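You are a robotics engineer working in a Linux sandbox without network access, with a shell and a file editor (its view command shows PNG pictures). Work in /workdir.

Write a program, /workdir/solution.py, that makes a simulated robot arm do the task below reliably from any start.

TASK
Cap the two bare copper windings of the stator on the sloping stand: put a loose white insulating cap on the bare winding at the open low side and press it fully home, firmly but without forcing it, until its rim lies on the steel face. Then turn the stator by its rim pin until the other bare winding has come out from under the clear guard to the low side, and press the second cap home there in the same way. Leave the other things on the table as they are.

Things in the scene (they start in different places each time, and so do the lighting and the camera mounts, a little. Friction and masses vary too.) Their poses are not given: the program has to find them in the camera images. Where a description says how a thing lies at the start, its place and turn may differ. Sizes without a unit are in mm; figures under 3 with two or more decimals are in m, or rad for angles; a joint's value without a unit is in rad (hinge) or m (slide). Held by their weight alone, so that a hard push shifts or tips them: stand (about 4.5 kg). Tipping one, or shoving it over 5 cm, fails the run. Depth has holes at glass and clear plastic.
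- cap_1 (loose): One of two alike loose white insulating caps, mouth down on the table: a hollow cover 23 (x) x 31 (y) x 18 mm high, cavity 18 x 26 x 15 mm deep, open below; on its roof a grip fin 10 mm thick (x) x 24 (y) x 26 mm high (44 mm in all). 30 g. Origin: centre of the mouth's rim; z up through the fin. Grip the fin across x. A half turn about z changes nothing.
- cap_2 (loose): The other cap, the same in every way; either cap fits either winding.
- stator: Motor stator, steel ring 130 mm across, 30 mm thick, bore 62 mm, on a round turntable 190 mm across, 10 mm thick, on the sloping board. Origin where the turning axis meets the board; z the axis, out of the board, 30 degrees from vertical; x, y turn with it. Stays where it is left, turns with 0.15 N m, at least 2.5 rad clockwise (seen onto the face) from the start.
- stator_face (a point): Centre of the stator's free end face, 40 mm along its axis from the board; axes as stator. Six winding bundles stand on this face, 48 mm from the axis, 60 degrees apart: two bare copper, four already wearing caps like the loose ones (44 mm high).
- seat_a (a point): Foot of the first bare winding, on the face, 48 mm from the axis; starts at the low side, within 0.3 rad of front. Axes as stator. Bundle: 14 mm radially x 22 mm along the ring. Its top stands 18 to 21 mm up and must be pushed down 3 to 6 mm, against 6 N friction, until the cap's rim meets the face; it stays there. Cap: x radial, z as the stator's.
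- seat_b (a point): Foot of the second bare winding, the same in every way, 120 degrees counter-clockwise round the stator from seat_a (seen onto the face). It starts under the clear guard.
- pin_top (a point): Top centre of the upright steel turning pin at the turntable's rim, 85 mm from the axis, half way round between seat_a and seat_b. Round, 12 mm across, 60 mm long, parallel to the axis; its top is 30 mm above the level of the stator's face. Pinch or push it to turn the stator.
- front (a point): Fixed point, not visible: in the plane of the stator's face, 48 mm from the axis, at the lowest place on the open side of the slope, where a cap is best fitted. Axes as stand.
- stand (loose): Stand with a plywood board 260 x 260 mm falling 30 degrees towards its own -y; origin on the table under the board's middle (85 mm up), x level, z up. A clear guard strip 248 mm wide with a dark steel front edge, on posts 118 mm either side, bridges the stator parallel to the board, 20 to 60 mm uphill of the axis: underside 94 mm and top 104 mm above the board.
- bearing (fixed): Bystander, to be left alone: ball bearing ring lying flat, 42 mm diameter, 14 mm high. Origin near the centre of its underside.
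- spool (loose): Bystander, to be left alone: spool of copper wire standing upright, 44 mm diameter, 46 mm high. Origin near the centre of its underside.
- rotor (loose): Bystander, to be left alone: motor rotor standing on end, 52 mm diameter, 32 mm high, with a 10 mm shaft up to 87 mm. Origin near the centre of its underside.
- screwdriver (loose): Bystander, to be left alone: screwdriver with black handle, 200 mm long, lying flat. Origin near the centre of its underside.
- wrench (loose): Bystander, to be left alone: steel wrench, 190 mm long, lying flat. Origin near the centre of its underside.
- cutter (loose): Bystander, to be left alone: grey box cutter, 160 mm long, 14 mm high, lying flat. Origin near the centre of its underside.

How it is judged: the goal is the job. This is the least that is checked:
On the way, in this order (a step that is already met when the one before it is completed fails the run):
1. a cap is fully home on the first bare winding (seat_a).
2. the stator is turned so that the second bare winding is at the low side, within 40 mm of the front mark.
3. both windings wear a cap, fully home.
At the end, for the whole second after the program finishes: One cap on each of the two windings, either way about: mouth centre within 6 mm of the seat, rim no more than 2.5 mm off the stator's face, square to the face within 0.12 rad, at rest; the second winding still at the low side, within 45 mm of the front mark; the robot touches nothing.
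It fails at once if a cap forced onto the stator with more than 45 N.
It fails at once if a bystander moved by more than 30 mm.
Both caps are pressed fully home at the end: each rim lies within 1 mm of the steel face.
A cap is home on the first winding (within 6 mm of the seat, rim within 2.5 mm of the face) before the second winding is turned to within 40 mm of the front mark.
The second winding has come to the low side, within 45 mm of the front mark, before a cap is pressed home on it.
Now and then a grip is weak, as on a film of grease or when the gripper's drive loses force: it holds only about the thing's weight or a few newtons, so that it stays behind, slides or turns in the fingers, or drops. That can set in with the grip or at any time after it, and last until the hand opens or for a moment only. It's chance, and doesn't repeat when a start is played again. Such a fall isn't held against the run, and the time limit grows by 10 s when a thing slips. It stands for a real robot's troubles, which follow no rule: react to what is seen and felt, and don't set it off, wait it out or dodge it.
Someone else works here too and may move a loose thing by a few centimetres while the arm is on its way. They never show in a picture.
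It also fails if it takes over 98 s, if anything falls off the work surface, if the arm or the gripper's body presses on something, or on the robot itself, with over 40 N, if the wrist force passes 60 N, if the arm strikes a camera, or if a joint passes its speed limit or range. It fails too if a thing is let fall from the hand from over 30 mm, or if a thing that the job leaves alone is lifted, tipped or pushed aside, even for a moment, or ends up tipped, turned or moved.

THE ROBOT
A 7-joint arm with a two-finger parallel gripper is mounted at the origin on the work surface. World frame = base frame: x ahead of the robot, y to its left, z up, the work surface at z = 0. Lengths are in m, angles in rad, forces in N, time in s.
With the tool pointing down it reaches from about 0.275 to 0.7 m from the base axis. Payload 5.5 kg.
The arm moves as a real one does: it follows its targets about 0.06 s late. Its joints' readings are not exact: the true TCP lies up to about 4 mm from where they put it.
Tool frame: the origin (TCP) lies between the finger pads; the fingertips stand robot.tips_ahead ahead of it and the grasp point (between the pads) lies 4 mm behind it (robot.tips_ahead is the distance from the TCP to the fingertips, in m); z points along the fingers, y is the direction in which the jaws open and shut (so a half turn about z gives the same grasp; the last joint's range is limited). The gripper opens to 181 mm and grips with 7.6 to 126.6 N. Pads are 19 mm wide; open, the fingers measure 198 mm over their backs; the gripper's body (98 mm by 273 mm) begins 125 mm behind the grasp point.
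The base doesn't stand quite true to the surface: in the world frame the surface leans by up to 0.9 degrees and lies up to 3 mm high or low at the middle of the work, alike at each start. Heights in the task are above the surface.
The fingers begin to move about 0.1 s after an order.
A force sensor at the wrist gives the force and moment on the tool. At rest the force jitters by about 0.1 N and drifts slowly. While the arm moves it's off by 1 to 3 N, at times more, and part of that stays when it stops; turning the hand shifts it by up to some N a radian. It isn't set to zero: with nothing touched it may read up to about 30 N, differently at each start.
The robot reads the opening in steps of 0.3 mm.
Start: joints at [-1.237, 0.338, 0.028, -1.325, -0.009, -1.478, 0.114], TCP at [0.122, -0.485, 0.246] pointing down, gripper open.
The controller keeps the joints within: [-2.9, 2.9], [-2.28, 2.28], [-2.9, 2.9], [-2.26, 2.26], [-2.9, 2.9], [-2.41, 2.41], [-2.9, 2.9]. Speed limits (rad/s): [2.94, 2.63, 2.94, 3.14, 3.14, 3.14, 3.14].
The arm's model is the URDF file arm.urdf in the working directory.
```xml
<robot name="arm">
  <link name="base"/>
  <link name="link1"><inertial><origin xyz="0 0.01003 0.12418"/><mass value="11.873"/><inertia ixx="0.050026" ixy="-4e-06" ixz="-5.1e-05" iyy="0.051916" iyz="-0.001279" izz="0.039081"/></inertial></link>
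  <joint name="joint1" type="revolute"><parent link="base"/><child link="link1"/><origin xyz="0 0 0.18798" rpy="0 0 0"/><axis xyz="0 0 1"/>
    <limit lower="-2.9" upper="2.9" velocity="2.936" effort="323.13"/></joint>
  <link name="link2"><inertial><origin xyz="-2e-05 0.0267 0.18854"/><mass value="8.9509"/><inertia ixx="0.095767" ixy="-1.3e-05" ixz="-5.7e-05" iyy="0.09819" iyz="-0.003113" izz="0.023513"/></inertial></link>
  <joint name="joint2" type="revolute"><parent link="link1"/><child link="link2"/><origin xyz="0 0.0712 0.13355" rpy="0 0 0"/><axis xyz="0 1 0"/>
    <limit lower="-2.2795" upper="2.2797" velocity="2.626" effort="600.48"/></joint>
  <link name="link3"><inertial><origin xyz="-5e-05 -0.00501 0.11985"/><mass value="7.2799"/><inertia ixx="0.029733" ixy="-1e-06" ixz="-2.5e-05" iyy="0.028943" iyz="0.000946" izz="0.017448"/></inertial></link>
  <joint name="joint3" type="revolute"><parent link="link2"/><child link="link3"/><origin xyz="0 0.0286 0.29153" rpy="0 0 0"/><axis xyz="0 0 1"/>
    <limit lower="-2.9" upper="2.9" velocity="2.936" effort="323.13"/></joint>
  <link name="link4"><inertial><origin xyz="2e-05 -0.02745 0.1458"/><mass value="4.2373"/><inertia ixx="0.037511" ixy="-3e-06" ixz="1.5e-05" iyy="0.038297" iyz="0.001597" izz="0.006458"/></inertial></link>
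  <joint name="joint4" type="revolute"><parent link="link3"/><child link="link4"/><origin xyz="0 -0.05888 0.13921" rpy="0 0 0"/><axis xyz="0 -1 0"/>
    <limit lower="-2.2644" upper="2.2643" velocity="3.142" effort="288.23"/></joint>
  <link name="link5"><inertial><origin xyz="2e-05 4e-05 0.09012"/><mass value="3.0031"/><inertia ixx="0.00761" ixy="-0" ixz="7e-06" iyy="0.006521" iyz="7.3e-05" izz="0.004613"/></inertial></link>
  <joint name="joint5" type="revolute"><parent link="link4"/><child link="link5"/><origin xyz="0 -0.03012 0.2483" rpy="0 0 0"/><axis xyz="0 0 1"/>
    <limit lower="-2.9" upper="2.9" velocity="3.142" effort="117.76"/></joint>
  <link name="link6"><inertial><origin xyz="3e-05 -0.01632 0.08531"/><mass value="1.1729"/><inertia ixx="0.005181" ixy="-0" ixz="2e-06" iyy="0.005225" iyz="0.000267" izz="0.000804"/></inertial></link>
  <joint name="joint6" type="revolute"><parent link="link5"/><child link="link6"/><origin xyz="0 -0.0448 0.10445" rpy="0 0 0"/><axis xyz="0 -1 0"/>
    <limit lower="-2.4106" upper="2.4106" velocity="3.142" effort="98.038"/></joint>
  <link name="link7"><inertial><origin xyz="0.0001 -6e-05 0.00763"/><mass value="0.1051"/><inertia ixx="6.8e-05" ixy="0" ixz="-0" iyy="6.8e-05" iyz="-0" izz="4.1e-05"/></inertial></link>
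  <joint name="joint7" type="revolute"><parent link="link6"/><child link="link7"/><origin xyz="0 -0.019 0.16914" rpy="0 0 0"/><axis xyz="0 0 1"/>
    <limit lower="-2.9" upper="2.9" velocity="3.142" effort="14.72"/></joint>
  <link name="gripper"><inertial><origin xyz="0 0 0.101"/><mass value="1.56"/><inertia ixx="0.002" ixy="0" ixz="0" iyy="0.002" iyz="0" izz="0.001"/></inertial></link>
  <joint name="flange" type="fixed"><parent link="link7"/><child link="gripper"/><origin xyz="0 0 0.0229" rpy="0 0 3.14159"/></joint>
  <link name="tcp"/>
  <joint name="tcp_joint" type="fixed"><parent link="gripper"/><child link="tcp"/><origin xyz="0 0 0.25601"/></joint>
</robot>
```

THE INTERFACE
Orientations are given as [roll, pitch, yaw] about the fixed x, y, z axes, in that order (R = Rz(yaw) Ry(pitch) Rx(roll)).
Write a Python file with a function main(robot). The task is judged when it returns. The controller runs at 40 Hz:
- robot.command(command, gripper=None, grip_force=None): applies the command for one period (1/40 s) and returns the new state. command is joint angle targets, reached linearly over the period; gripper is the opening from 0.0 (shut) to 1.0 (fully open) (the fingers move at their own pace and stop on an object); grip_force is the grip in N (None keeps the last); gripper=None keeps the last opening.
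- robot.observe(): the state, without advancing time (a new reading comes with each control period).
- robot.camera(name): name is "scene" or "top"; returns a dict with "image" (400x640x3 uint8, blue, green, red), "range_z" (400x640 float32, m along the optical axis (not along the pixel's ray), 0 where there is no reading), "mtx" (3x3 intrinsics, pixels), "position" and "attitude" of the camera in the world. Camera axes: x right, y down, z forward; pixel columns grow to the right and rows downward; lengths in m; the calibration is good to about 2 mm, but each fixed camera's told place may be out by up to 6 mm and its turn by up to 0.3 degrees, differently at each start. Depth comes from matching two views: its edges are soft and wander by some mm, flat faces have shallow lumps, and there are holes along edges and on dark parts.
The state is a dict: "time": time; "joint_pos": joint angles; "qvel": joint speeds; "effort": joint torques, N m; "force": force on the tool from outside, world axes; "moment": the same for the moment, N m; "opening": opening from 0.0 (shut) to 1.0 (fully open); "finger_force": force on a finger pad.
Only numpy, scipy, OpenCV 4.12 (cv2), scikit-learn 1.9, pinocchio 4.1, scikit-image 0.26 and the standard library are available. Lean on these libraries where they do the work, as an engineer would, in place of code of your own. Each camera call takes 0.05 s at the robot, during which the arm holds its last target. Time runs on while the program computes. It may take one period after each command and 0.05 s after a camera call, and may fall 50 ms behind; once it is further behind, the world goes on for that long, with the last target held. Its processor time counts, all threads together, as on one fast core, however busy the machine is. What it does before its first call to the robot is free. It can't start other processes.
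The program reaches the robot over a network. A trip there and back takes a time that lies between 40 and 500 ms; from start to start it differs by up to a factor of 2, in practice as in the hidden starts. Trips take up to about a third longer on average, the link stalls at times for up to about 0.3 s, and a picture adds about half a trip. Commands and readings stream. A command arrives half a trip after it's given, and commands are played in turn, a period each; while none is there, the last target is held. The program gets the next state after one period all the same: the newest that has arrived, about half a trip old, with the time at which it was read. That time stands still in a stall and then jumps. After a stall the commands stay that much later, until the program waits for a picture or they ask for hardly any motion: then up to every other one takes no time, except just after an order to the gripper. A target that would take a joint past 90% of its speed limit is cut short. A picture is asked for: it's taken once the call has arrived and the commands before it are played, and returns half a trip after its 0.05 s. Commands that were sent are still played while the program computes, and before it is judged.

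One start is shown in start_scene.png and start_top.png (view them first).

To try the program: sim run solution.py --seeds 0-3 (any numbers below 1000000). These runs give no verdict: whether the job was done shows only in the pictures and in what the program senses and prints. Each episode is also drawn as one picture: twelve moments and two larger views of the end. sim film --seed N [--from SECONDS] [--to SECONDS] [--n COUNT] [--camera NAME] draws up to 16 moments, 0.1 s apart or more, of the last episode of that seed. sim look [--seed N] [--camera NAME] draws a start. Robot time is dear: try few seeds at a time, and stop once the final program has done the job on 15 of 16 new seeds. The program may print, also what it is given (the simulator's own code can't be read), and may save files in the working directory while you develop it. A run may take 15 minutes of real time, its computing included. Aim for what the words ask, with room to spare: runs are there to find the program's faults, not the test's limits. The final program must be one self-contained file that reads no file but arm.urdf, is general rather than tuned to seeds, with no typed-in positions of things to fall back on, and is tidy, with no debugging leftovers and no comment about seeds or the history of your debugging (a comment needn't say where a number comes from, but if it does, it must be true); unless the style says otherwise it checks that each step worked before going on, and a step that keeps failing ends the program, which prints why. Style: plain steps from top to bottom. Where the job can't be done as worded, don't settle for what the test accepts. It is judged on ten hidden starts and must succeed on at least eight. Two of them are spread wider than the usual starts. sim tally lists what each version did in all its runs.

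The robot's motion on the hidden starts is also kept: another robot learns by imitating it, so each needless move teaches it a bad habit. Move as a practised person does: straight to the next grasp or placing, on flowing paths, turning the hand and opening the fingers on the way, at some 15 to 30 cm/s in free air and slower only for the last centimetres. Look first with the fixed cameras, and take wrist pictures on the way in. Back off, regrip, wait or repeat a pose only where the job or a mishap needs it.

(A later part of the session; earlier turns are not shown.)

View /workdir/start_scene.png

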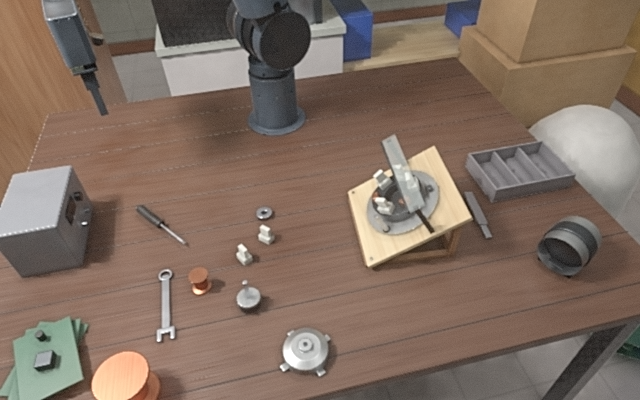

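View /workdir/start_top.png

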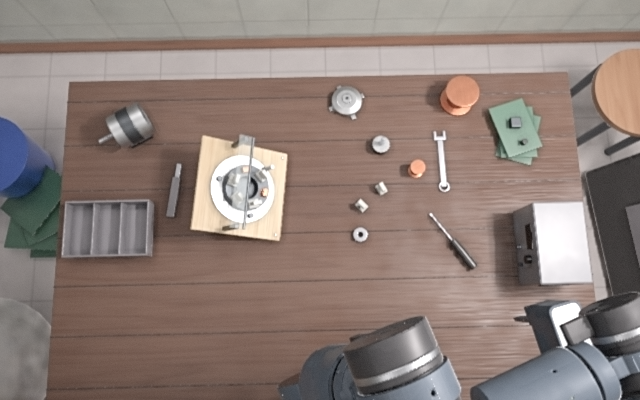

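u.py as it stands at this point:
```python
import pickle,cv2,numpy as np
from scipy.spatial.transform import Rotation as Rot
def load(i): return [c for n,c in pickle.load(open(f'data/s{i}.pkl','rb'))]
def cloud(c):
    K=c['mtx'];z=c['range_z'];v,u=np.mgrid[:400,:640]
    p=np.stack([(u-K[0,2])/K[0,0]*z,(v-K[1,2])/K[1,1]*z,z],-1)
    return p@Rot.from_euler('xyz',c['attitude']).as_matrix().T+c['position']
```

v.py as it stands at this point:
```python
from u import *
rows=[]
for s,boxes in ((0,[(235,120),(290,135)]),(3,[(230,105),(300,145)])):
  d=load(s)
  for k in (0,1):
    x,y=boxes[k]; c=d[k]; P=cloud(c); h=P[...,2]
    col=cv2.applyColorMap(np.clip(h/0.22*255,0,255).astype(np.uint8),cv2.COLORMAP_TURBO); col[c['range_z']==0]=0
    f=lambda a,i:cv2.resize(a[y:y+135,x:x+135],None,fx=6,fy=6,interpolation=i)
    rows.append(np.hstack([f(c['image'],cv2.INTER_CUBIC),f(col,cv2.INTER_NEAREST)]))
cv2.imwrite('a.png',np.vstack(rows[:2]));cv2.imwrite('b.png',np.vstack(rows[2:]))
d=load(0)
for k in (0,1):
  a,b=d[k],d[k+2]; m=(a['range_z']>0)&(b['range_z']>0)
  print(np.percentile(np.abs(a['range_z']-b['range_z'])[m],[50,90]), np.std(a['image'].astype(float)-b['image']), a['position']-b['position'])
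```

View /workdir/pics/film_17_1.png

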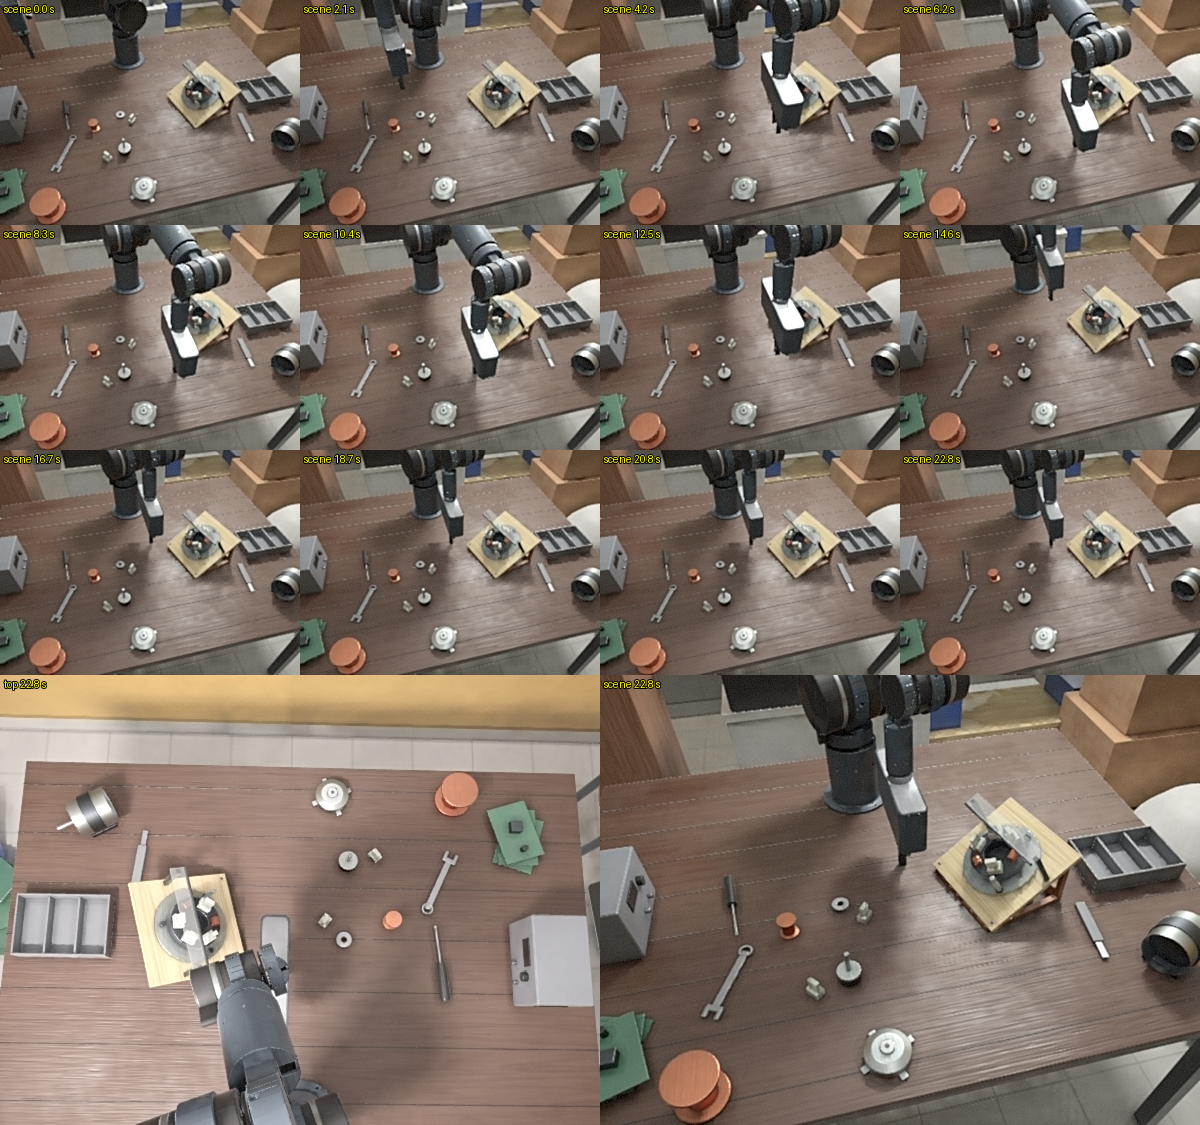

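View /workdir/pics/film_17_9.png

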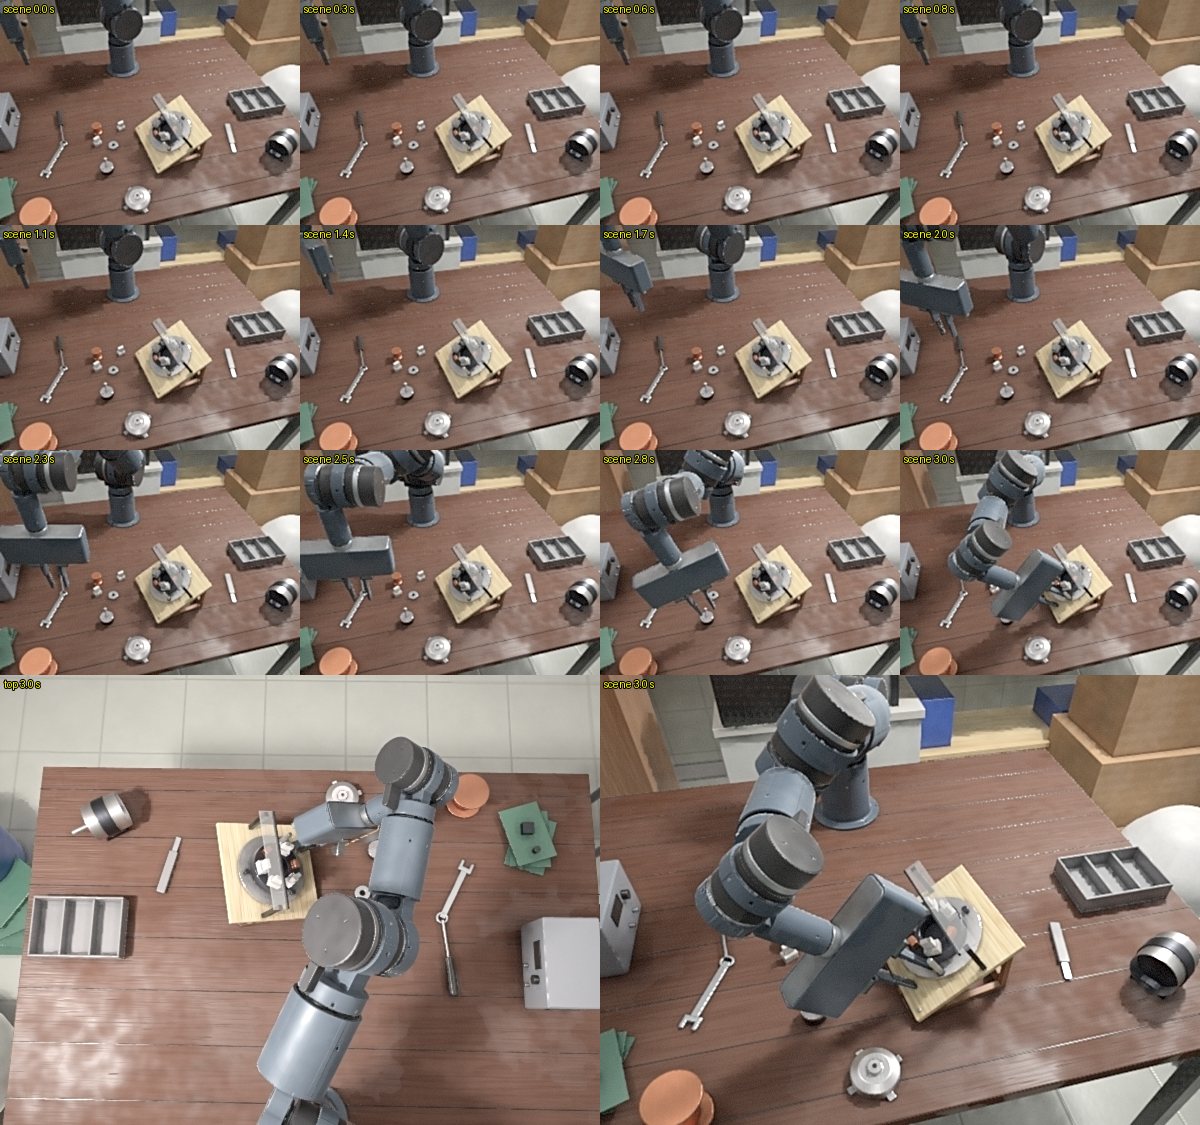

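```bash
cd /workdir; cat > v.py <<'E'
from u import *
for k in (0,1):
  r=[]
  for s in range(12):
    c=load(s)[k];P=cloud(c)[c['range_z']>0]
    P=P[(P[:,0]>.25)&(P[:,0]<.8)&(abs(P[:,1])<.45)&(abs(P[:,2])<.03)]
    A=np.c_[P[:,0]-.5,P[:,1],np.ones(len(P))];m=np.ones(len(P),bool)
    for i in range(4):
        w=np.linalg.lstsq(A[m],P[m,2],rcond=None)[0];e=P[:,2]-A@w;m=abs(e)<2.5*e[m].std()
    r.append(np.r_[w,e[m].std()]*1000)
  r=np.array(r);print(r.round(1),r.mean(0).round(1),r.std(0).round(1))
rows=[]
for s in range(6):
  d=load(s);row=[]
  for k,(x,y) in enumerate([(330,130),(170,180)]):
    row.append(cv2.resize(d[k]['image'][y:y+125,x:x+125],None,fx=4,fy=4,interpolation=cv2.INTER_CUBIC))
  rows.append(np.hstack(row))
cv2.imwrite('a.png',np.vstack([np.hstack(rows[i:i+2]) for i in (0,2,4)]))
E
python v.py; sim look --seed 0 --camera scene
```

View /workdir/a.png

```text
[[ -4.4 -15.    5.7   4.6]
 [ -4.4 -10.   -6.4   4.4]
 [ -3.7 -14.3   9.1   4.2]
 [ -4.  -19.   -1.9   4.6]
 [ -4.2 -14.1 -12.5   4.5]
 [ -3.7 -15.2  -1.3   4.6]
 [  1.  -16.7  -2.7   4.5]
 [ -0.1 -15.9   3.3   4.4]
 [ -3.9 -16.5   8.3   4.5]
 [ -1.  -15.    6.9   4.4]
 [ -5.5  -8.6  -3.6   4.5]
 [ -3.5 -12.2  -9.    4.5]] [ -3.1 -14.4  -0.3   4.5] [1.9 2.8 6.7 0.1]
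[[ -5.3 -10.2   9.9   2.5]
 [  0.  -12.5  -5.7   2.6]
 [ -5.9 -10.3  -3.3   2.6]
 [ -1.7 -15.5  -3.4   2.6]
 [ -5.  -14.8   5.2   2.7]
 [ -5.  -17.4  -1.7   2.6]
 [ -0.6 -13.1  -1.8   2.7]
 [ -7.2 -12.9   0.    2.5]
 [  1.1 -18.8  -6.6   2.7]
 [ -3.9  -9.4  -3.4   2.6]
 [ -1.3 -11.5   0.1   2.7]
 [ -6.2 -15.   -4.1   2.6]] [ -3.4 -13.4  -1.2   2.6] [2.7 2.8 4.5 0.1]
picture: /workdir/pics/look_1.png
```

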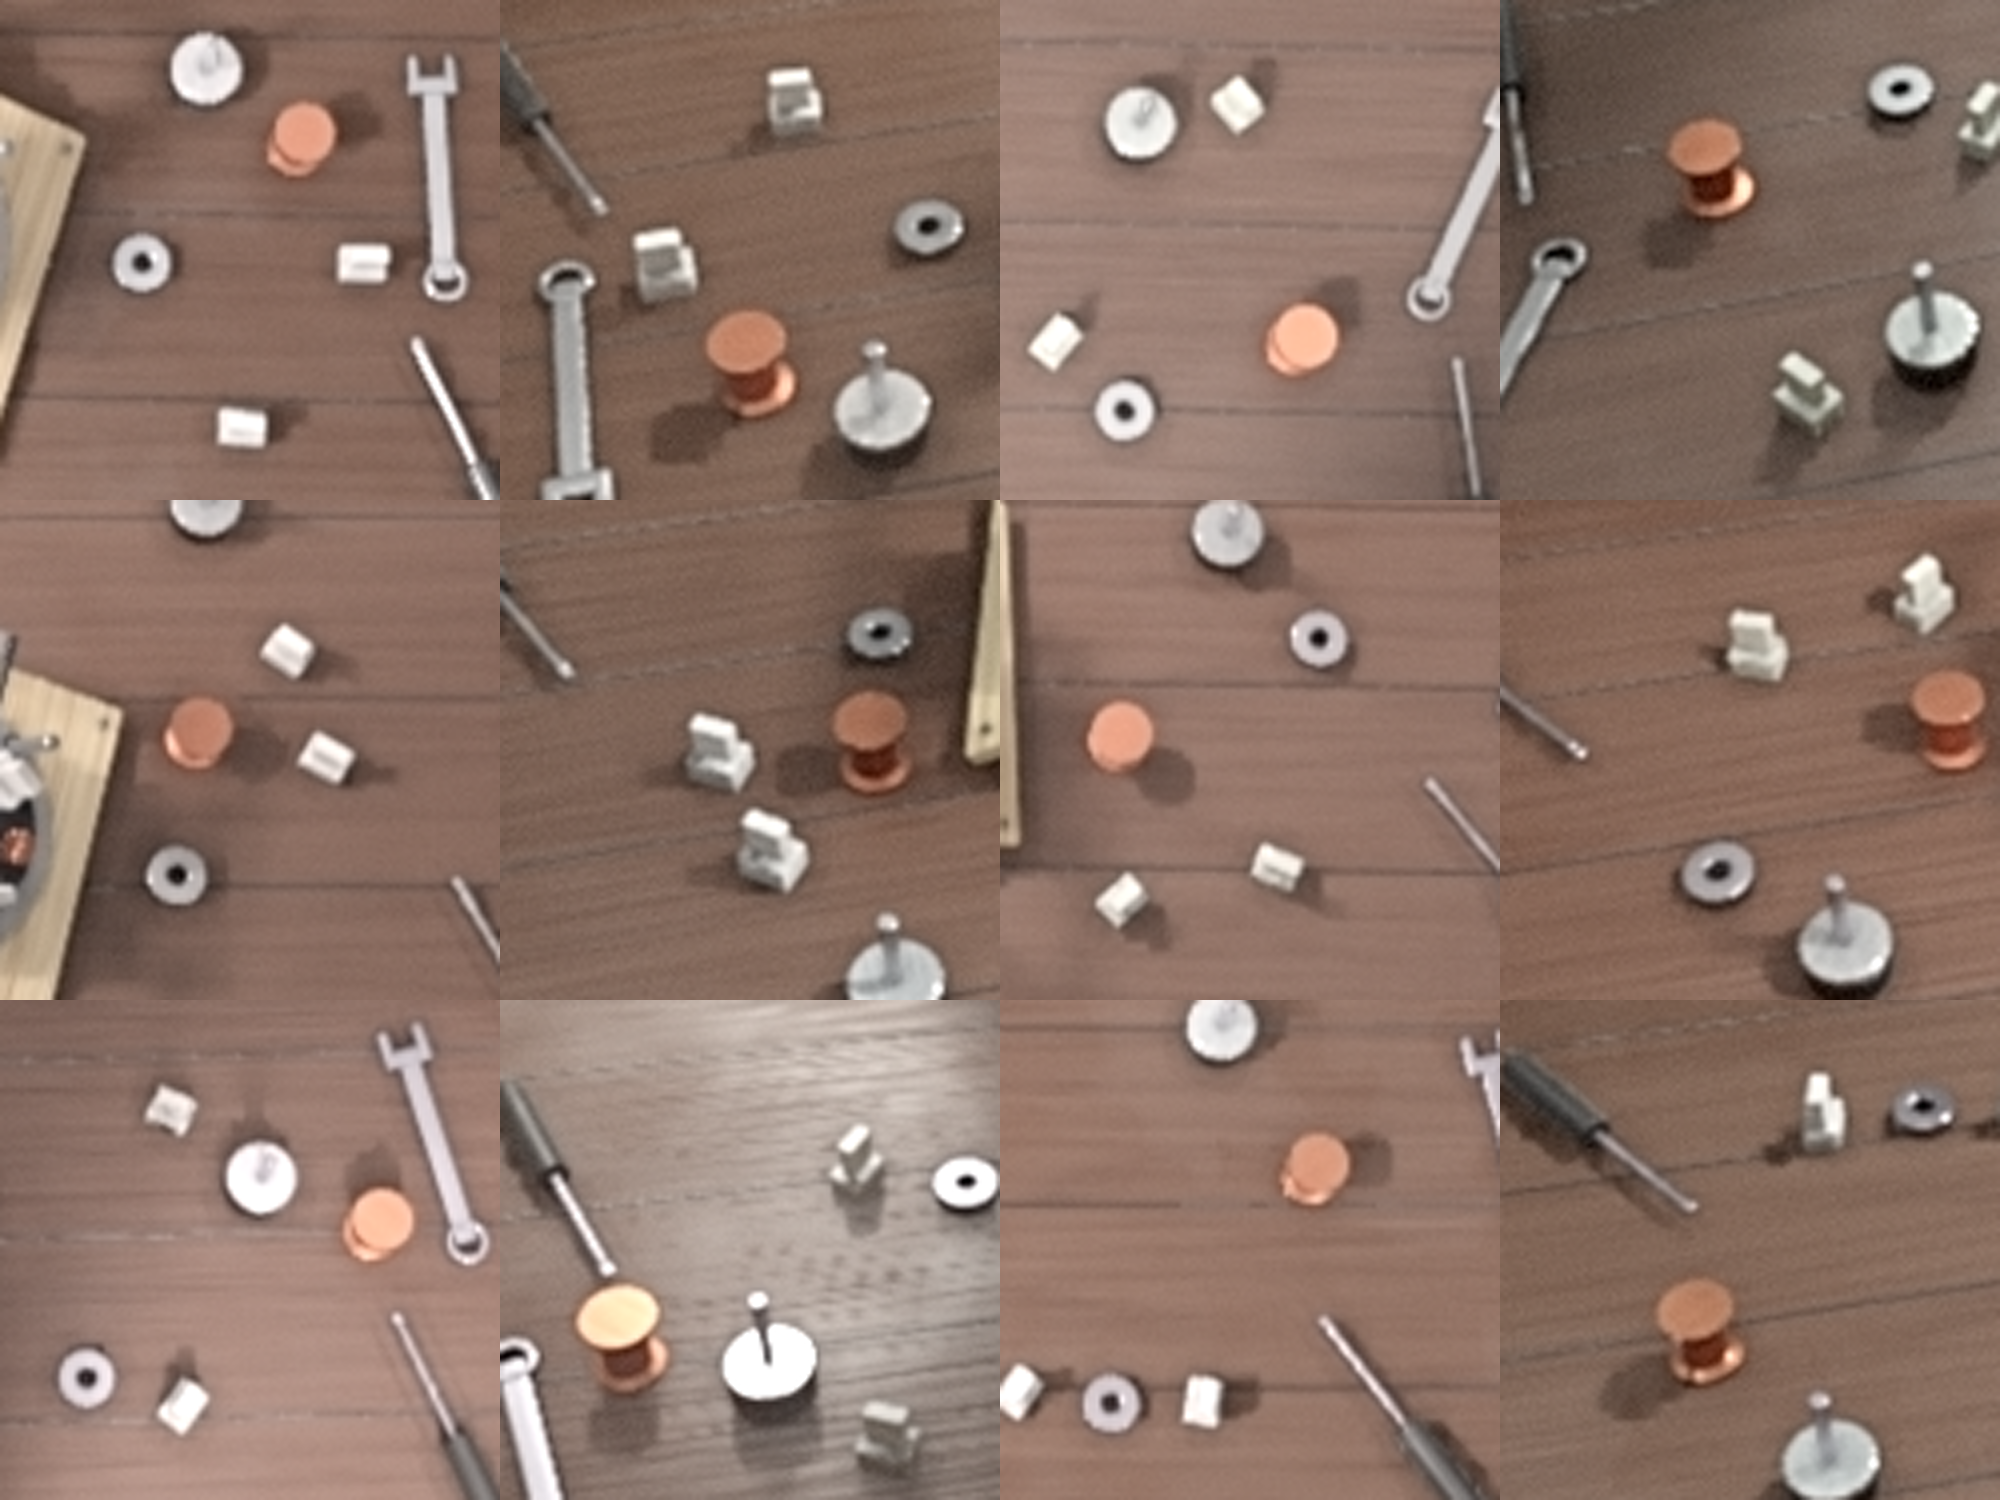

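```bash
cd /workdir; cat > vis.py <<'E'
import cv2
import numpy as np
from scipy.spatial.transform import Rotation

cv2.setNumThreads(1)
MM = 1e-3

def frame(xyz=(0, 0, 0), rotvec=(0, 0, 0)):
    T = np.eye(4)
    T[:3, :3] = cv2.Rodrigues(np.array(rotvec, float))[0]
    T[:3, 3] = xyz
    return T

def apply(T, points):
    return np.asarray(points) @ T[:3, :3].T + T[:3, 3]

TABLE = frame((0.5, 0, -0.0005), (-0.014, 0.0032, 0)) @ frame((-0.5, 0, 0))
SLOPE = np.radians(30)

class Solid:
    """Convex solid between two matching outlines (mm, counter-clockwise, lower first)."""
    def __init__(self, lower, upper, shades=None):
        n = len(lower)
        self.points = np.vstack([lower, upper]) * MM
        self.faces = [np.array([i, (i + 1) % n, (i + 1) % n + n, i + n]) for i in range(n)]
        self.faces += [np.arange(n, 2 * n), np.arange(n)[::-1]]
        shades = shades or n
        self.shade = [i * shades // n for i in range(n)] + [shades, shades]
        self.shades = shades + 1
        a, b, c = (self.points[[f[k] for f in self.faces]] for k in range(3))
        self.normals = np.cross(b - a, c - b)
        self.offsets = (self.normals * a).sum(1)

def box(x, y, z):
    ring = [(x[0], y[0]), (x[1], y[0]), (x[1], y[1]), (x[0], y[1])]
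    return Solid(*([(*p, h) for p in ring] for h in z))

def cylinder(radius, z, sides=32, shades=8, x=0):
    a = np.arange(sides) * 2 * np.pi / sides
    return Solid(*(np.c_[x + radius * np.cos(a), radius * np.sin(a), np.full(sides, h)] for h in z), shades)

CAP = [box((-11.5, 11.5), (-15.5, 15.5), (0, 18)), box((-5, 5), (-12, 12), (18, 44))]
WINDING = box((-7, 7), (-11, 11), (0, 19))
PIN = cylinder(6, (10, 70), 8, 2, x=85)
BASE = [box((-130, 130), (-130, 130), (-10, 0)), cylinder(95, (0, 10), 48), cylinder(65, (10, 40))]
POSTS = [box((x - 5, x + 5), (35, 45), (0, 94)) for x in (-118, 118)]
EDGE = box((-124, 124), (17, 21), (94, 104))
GLASS = box((-124, 124), (20, 60), (94, 104))

def board_frame(stand):
    return frame((stand[0], stand[1], 0.085), (0, 0, stand[2])) @ frame(rotvec=(SLOPE, 0, 0))

def stator_frame(stand, angle):
    return board_frame(stand) @ frame(rotvec=(0, 0, stand[3] + angle - np.pi / 2))

def stand_model(stand, bare=(0, 2)):
    B = board_frame(stand)
    groups = [[(B, s) for s in BASE]]
    for k in range(6):
        T = B @ frame(rotvec=(0, 0, stand[3] + k * np.pi / 3 - np.pi / 2)) @ frame((0.048, 0, 0.040))
        groups.append([(T, s) for s in ([WINDING] if k in bare else CAP)])
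    groups.append([(stator_frame(stand, np.pi / 3), PIN)])
    groups += [[(B, s)] for s in POSTS]
    groups.append([(B, GLASS), (B, EDGE)])
    return groups

class View:
    def __init__(self, shot):
        self.image = shot['image'].astype(np.float32)
        self.depth, self.K = shot['range_z'], shot['mtx']
        self.pose = np.linalg.inv(TABLE) @ frame(shot['position'], Rotation.from_euler('xyz', shot['attitude']).as_rotvec())
        self.eye = self.pose[:3, 3]
        self.P = self.K @ np.linalg.inv(self.pose)[:3]
    def project(self, points):
        p = np.asarray(points) @ self.P[:, :3].T + self.P[:, 3]
        return p[..., :2] / p[..., 2:]
    def rays(self, u, v):
        return np.stack([u, v, np.ones_like(u)], -1) @ (self.pose[:3, :3] @ np.linalg.inv(self.K)).T
    def cloud(self):
        v, u = np.indices(self.depth.shape)
        return self.eye + self.rays(u, v) * self.depth[..., None]

def draw(view, groups, roi, fine, step=1):
    x0, y0, w, h = roi
    labels = np.zeros((h * fine // step, w * fine // step), np.uint8)
    jobs, first = [], 1
    for g, group in enumerate(groups):
        T, s = group[0]
        far = np.linalg.norm(apply(T, s.points.mean(0)) - view.eye)
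        for T, s in group:
            jobs.append((-np.inf if s in BASE else -far, len(jobs), T, s, first))
            first += s.shades
    for _, _, T, s, first in sorted(jobs):
        uv = (view.project(apply(T, s.points)) - (x0, y0) + 0.5) * fine / step - 0.5
        uv = np.round(uv * 16).astype(np.int32)
        if s is GLASS:
            tint = cv2.fillConvexPoly(np.zeros_like(labels), cv2.convexHull(uv), 128, shift=4)
            labels |= tint
            continue
        eye = (view.eye - T[:3, 3]) @ T[:3, :3]
        for f in np.flatnonzero(s.normals @ eye > s.offsets):
            cv2.fillConvexPoly(labels, uv[s.faces[f]], first + s.shade[f], shift=4)
    return labels

BLUR=0.55
def soften(a): return cv2.GaussianBlur(a, (3, 3), BLUR)

def coverage(labels, fine):
    h, w = labels.shape[0] // fine, labels.shape[1] // fine
    used = np.flatnonzero(np.bincount(labels.ravel()))
    column = np.zeros(256, int); column[used] = np.arange(len(used))
    cell = (np.arange(h * fine) // fine * w)[:, None] + np.arange(w * fine) // fine
    C = np.bincount((cell * len(used) + column[labels]).ravel(), minlength=h * w * len(used))
    return soften(C.reshape(h, w, -1).astype(np.float32) / fine ** 2).reshape(h * w, -1), used

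def paint(labels, colours, fine):
    img = cv2.LUT(cv2.merge([labels] * 3), colours[None])
    return soften(cv2.resize(img, None, fx=1 / fine, fy=1 / fine, interpolation=cv2.INTER_AREA)).reshape(-1, 3)

def window(view, points, margin, step=1):
    uv = view.project(points)
    lo = np.clip(np.floor(uv.min(0) - margin), 0, (620, 380)).astype(int)
    hi = np.minimum(np.ceil(uv.max(0) + margin), (640, 400)).astype(int)
    return (*lo, *((hi - lo) // step * step))

def fit(view, model, p, steps, roi, fine=4, step=1, rounds=6, dbg=None):
    x0, y0, w, h = roi
    I = cv2.resize(view.image[y0:y0 + h, x0:x0 + w], (w // step, h // step), interpolation=cv2.INTER_AREA).reshape(-1, 3)
    p, steps = np.array(p, float), np.array(steps, float)
    W = np.ones((len(I), 1), np.float32)
    for it in range(rounds):
        C, used = coverage(draw(view, model(p), roi, fine, step), fine)
        for _ in range(2):
            CW = C * W
            Hc = np.linalg.inv(CW.T @ C + 0.02 * np.eye(len(used), dtype=np.float32))
            col = I.mean(0) + Hc @ (CW.T @ (I - I.mean(0)))
            r = I - C @ col
            W = 1 / (1 + (r ** 2).mean(1, keepdims=True) / 25 ** 2)
        colours = np.tile(I.mean(0), (256, 1)); colours[used] = np.clip(col,0,300)
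        J = np.stack([paint(draw(view, model(p + d), roi, fine, step), colours, fine)
                      - paint(draw(view, model(p - d), roi, fine, step), colours, fine) for d in np.diag(steps)[steps > 0]]) / 2
        J -= C @ (Hc @ (CW.T @ J))
        Jw = (J * W).reshape(len(J), -1)
        H = Jw @ J.reshape(len(J), -1).T
        move = np.linalg.solve(H + 30 * np.eye(len(J)), Jw @ r.ravel())
        p[steps > 0] += np.clip(1.3*move, -4, 4) * steps[steps > 0]
        if np.abs(move).max() < 0.05: break
    if dbg is not None: dbg.append((I.reshape(h//step,w//step,3),(C@col).reshape(h//step,w//step,3),it))
    return p, 1 - (r ** 2).sum() / ((I - I.mean(0)) ** 2).sum()

def rough_stand(view):
    P = view.cloud()
    b, g, r = cv2.split(view.image)
    m = (view.depth > 0) & (P[..., 2] > 0.025) & (P[..., 2] < 0.18) & (g > 0.78 * r) & (b < 0.88 * g) & (np.hypot(P[..., 0], P[..., 1]) < 0.95)& (P[..., 0]>0.1)
    n, lab, st, _ = cv2.connectedComponentsWithStats(cv2.dilate(m.astype(np.uint8), np.ones((15, 15))))
    m &= lab == 1 + np.argmax(np.bincount(lab[m])[1:])
    Q = P[m]
    A = np.c_[Q[:, :2], np.ones(len(Q))]
    k = np.ones(len(Q), bool)
    for _ in range(3):
        w = np.linalg.lstsq(A[k], Q[k, 2], rcond=None)[0]
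        k = abs(A @ w - Q[:, 2]) < 0.012
    yaw = np.arctan2(-w[0], w[1])
    T = frame(rotvec=(0, 0, yaw))
    lo, hi = np.percentile(Q[k] @ T[:3, :3], (1, 99), axis=0)
    c = apply(T, (lo + hi) / 2)
    return np.array([c[0], c[1], yaw, 0.0])

def board_window(view, stand, margin, step=1):
    return window(view, apply(board_frame(stand), BASE[0].points), margin, step)
def rough_angle(view, stand):
    best=[]
    angles=np.arange(-0.6,0.61,0.04)
    b,g,r=cv2.split(cv2.GaussianBlur(view.image,(5,5),1))
    for a in angles:
        s=np.r_[stand[:3],a]
        uv=np.round(view.project([apply(stator_frame(s,k*np.pi/3),(0.048,0,0.058)) for k in (0,1,3,4,5)])).astype(int)
        best.append(2*(r-g)[uv[0,1],uv[0,0]]+b[uv[1:,1],uv[1:,0]].sum()/2)
    return angles[np.argmax(best)]
E
cat > t1.py <<'E'
import os; os.environ['OPENBLAS_NUM_THREADS']='1'
from vis import *
from u import load
import time
ims=[]
for s in range(12):
    d=load(s); top,sc=View(d[0]),View(d[1]); dbg=[]
    t=time.time(); s0=rough_stand(top); t1=time.time()
    a,_=fit(top,stand_model,s0,[.003,.003,.03,0],board_window(top,s0,9,3),fine=4,step=3)
    a[3]=rough_angle(top,a); t2=time.time()
    b,rb=fit(top,stand_model,a,[.001,.001,.01,.02],board_window(top,a,4),dbg=dbg); t3=time.time()
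    c,_=fit(sc,stand_model,b,[.003,.003,0,0],board_window(sc,b,9,3),fine=4,step=3)
    e,re=fit(sc,stand_model,c,[.001,.001,.01,.02],board_window(sc,c,4),dbg=dbg);t4=time.time()
    np.set_printoptions(precision=1,suppress=True,linewidth=200)
    print(s,b*1000,(s0-b)*1000,(a-b)*1000,'scene',(e-b)*1000,round(rb,3),round(re,3),[x[2] for x in dbg],np.diff([t,t1,t2,t3,t4])*1000)
    if s in(0,3,8):
      ims.append(np.hstack([cv2.resize(cv2.copyMakeBorder(np.clip(x,0,255).astype(np.uint8),0,150,0,150,0)[:130,:130],None,fx=4,fy=4,interpolation=cv2.INTER_CUBIC) for I,Mo,_ in dbg for x in (Mo,128+2*(I-Mo))]))
cv2.imwrite('a.png',np.vstack(ims))
E
python t1.py
```

View /workdir/a.png

```text
0 [ 560.6   76.1 -294.3  104.7] [  -1.9    2.   -10.3 -104.7] [-1.5  0.9  3.2 15.3] scene [-3.9  1.5  3.2 -0.5] 0.814 0.702 [5, 5] [ 45.   91.5 395.5 369. ]
1 [ 470.4  290.   271.3 -134.6] [ -1.5   4.8 -10.7 134.6] [-1.4  1.  -6.4 54.6] scene [ 13.6 -10.6  -7.6  -0.5] 0.77 0.467 [5, 5] [ 25.3 105.5 357.  526.8]
2 [ 490.7   73.6 -244.9   -9.1] [-2.7  0.7 20.1  9.1] [-0.3 -0.6  2.5  9.1] scene [-7.   1.8 -0.3  8.8] 0.766 0.813 [3, 5] [ 25.1  88.4 241.8 398.1]
3 [ 597.1   92.2   50.7 -260.2] [  0.3   5.5 -45.1 260.2] [ 0.2  2.2 -4.5 60.2] scene [ 3.2  3.4 -3.8 10.2] 0.659 0.765 [5, 2] [ 28.3 115.2 283.8 281.5]
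4 [ 543.9  139.1 -255.2   50.3] [  2.1   9.4   3.5 -50.3] [ -0.6   2.   -0.1 109.7] scene [ -4.   -0.9   0.7 -43.4] 0.781 0.711 [5, 5] [ 23.5 120.6 363.6 386. ]
5 [ 569.2  290.9 -131.  -277.1] [ -0.9   2.3   8.4 277.1] [-0.8  1.5 -1.8 37.1] scene [ 0.2 -2.2  3.7 -7.3] 0.753 0.603 [5, 3] [ 27.6  64.9 260.3 207.5]
6 [516.5 235.2 -72.7 194. ] [   0.9    3.7  -15.3 -194. ] [ -0.5   1.1   1.8 -34. ] scene [-0.1 -1.1  0.7 -9.9] 0.86 0.631 [4, 5] [ 25.6  66.9 277.5 388.2]
7 [ 497.6  268.1 -159.8 -151. ] [ -2.1  -0.1  -2.  151. ] [ 1.5  1.2 -0.8 71. ] scene [ -1.7   4.9 -10.7  -6.9] 0.697 0.857 [5, 4] [ 26.5  90.3 384.8 391.9]
8 [552.9 107.7 170.2 129.4] [  -2.2   -0.9   23.  -129.4] [-1.6  1.8  6.4 30.6] scene [12.6 -0.2 -0.4 12.9] 0.878 0.86 [5, 5] [ 28.5  93.6 343.5 603.9]
9 [634.3 111.  165.6  46.2] [ -2.5   0.8   5.9 -46.2] [  -0.4   -1.5    3.8 -126.2] scene [-7.6  0.2 -2.2 15.7] 0.856 0.697 [5, 4] [ 27.7 111.  352.5 515. ]
10 [ 654.9  167.3 -211.4  -41.5] [ 2.2  2.9 47.3 41.5] [-0.7  1.6 -3.2 41.5] scene [ 7.4  1.3 -1.4 -3.6] 0.856 0.576 [5, 5] [ 29.1 125.2 396.1 548.8]
11 [ 564.9  120.7 -281.9 -210.8] [  4.1   8.4 -21.  210.8] [-0.2  1.9 -3.  90.8] scene [ 6.7 -8.3  2.3  0.3] 0.834 0.781 [5, 3] [ 26.8 128.3 432.9 350.9]
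```

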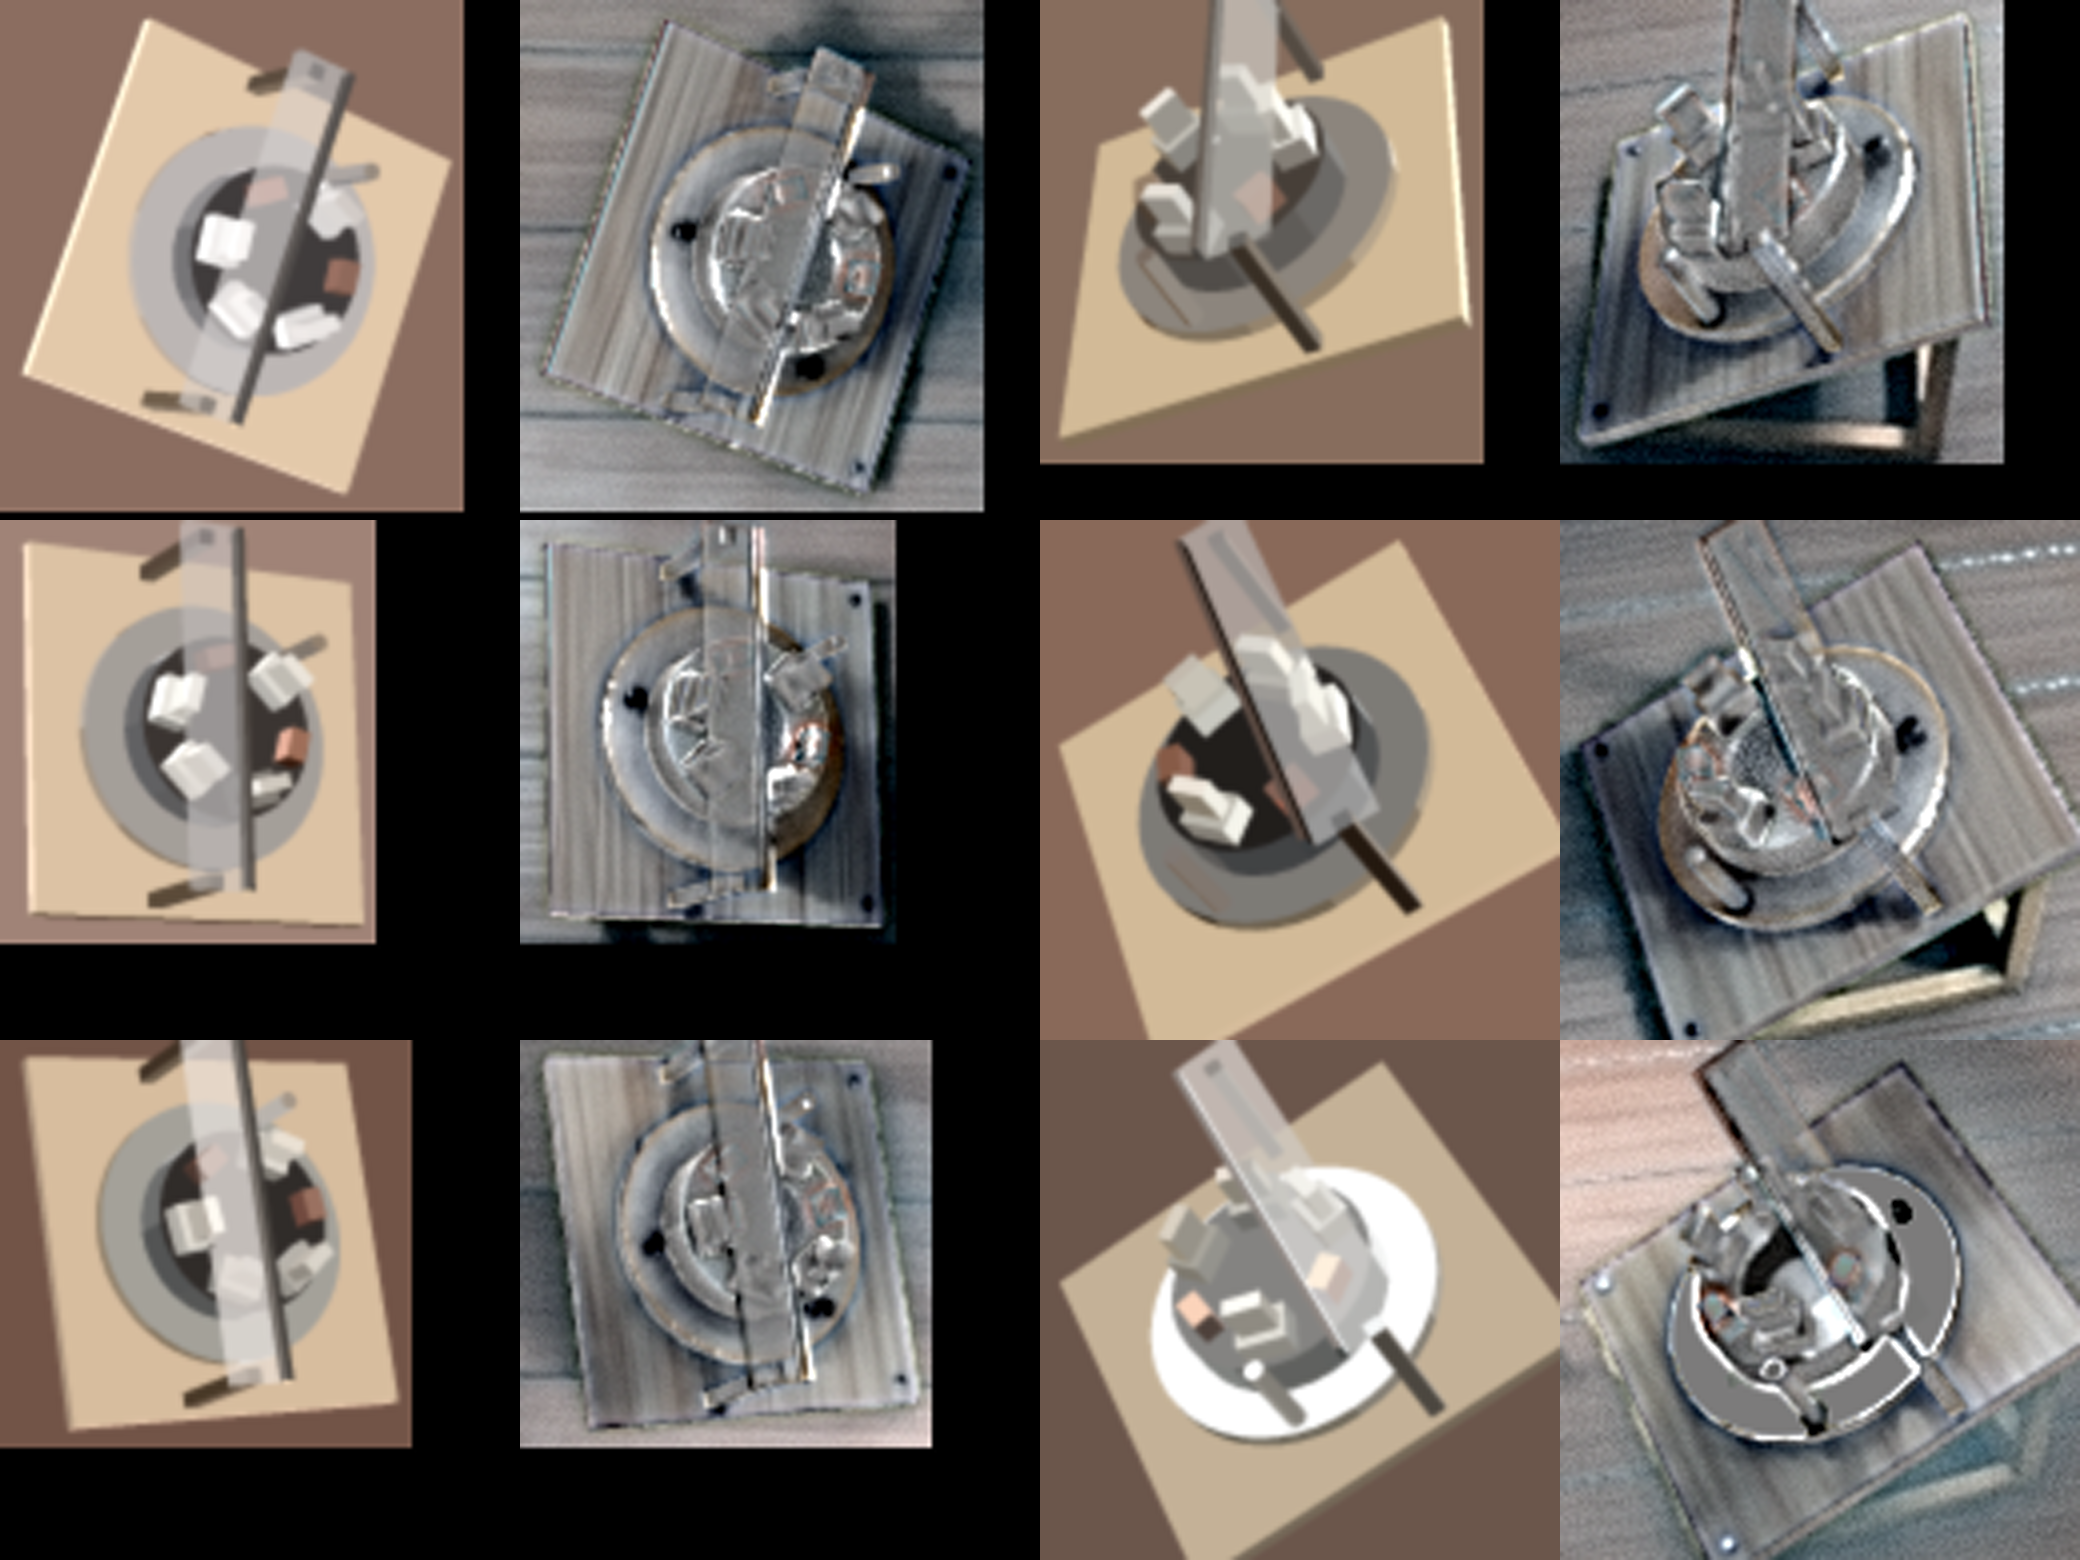

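```bash
cd /workdir; cat > t2.py <<'E'
import os; os.environ['OPENBLAS_NUM_THREADS']='1'
import vis
from vis import *
from u import load
import time
V=[]
for s in range(12):
    d=load(s); top,sc=View(d[0]),View(d[1])
    s0=rough_stand(top); a,_=fit(top,stand_model,s0,[.003,.003,.03,0],board_window(top,s0,9,3),fine=4,step=3)
    a[3]=rough_angle(top,a); b,rb=fit(top,stand_model,a,[.001,.001,.01,.02],board_window(top,a,4))
    c,_=fit(sc,stand_model,b,[.003,.003,0,0],board_window(sc,b,9,3),fine=4,step=3)
    e,re=fit(sc,stand_model,c,[.001,.001,.01,.02],board_window(sc,c,4))
    V+=[[top,b],[sc,e]]
def setg(g):
    vis.BASE[:]=[box((-g['bw'],g['bw']),(-g['bw'],g['bw']),(-g['bt'],0)),cylinder(g['tr'],(0,10),48),cylinder(g['sr'],(10,40)),cylinder(31,(40,40.1),16,1)]
    vis.POSTS[:]=[box((x-g['px'],x+g['px']),(g['py']-g['pw'],g['py']+g['pw']),(0,94)) for x in(-118,118)]
    vis.EDGE=box((-124,124),(g['e0'],g['e1']),(g['ez0'],g['ez1'])); vis.BLUR=g['blur']/10
    vis.WINDING=box((-g['wx'],g['wx']),(-g['wy'],g['wy']),(0,g['wz']))
def cost(g):
    setg(g);t=0
    for v,p in V[:16]:
        roi=board_window(v,p,4);x0,y0,w,h=roi;I=v.image[y0:y0+h,x0:x0+w].reshape(-1,3)
        C,_=coverage(draw(v,stand_model(p),roi,6),6)
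        r=I-C@np.linalg.solve(C.T@C+.02*np.eye(C.shape[1],dtype='f'),C.T@I); t+=np.log1p((r**2).mean(1)/625).mean()
    return t
g=dict(bw=130,bt=10,tr=95,sr=65,px=5,py=40,pw=5,e0=17,e1=21,ez0=94,ez1=104,blur=5.5,wx=7,wy=11,wz=19)
best=cost(g);print(best)
for st in (1,.5):
  for k in g:
    for sg in (1,-1):
      while True:
        h=dict(g);h[k]+=sg*st
        if h['ez0']>=h['ez1'] or h['e0']>=h['e1']:break
        c=cost(h)
        if c<best-2e-4: best,g=c,h
        else: break
  print(best,g)
import cProfile
cProfile.run('fit(sc,stand_model,c0,[.001,.001,.01,.02],board_window(sc,c0,4))'.replace('c0','(e+.001)'),sort='tottime')
E
python t2.py | head -30
```

```text
7.7363257
7.5322137 {'bw': 130, 'bt': 10, 'tr': 99, 'sr': 65, 'px': 6, 'py': 39, 'pw': 5, 'e0': 20, 'e1': 23, 'ez0': 95, 'ez1': 104, 'blur': 7.5, 'wx': 7, 'wy': 11, 'wz': 19}
7.502364 {'bw': 129.5, 'bt': 9.5, 'tr': 99, 'sr': 65, 'px': 5.5, 'py': 39.5, 'pw': 5.5, 'e0': 20.5, 'e1': 23.5, 'ez0': 95, 'ez1': 104, 'blur': 8.5, 'wx': 7, 'wy': 11, 'wz': 19}
         50427 function calls in 0.449 seconds

   Ordered by: internal time

   ncalls  tottime  percall  cumtime  percall filename:lineno(function)
        1    0.159    0.159    0.447    0.447 vis.py:126(fit)
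       54    0.048    0.001    0.121    0.002 vis.py:83(draw)
        6    0.037    0.006    0.055    0.009 vis.py:108(coverage)
       48    0.029    0.001    0.029    0.001 {LUT}
       49    0.022    0.000    0.022    0.000 {resize}
     5184    0.019    0.000    0.019    0.000 {fillConvexPoly}
      647    0.015    0.000    0.015    0.000 {method 'reduce' of 'numpy.ufunc' objects}
     1052    0.013    0.000    0.013    0.000 {method 'astype' of 'numpy.ndarray' objects}
       54    0.012    0.000    0.012    0.000 {GaussianBlur}
     1621    0.011    0.000    0.011    0.000 vis.py:14(apply)
      920    0.010    0.000    0.010    0.000 {Rodrigues}
     1027    0.008    0.000    0.008    0.000 vis.py:74(project)
      920    0.005    0.000    0.022    0.000 vis.py:8(frame)
       54    0.005    0.000    0.028    0.001 vis.py:56(stand_model)
      637    0.005    0.000    0.023    0.000 _methods.py:117(_mean)
      938    0.004    0.000    0.006    0.000 _twodim_base_impl.py:176(eye)
       12    0.004    0.000    0.005    0.000 _linalg.py:557(inv)
       48    0.004    0.000    0.004    0.000 {merge}
      978    0.003    0.000    0.008    0.000 numeric.py:680(flatnonzero)
      594    0.003    0.000    0.004    0.000 _linalg.py:2623(norm)
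     1058    0.002    0.000    0.002    0.000 {built-in method numpy.zeros}
     2017    0.002    0.000    0.006    0.000 fromnumeric.py:51(_wrapfunc)
```

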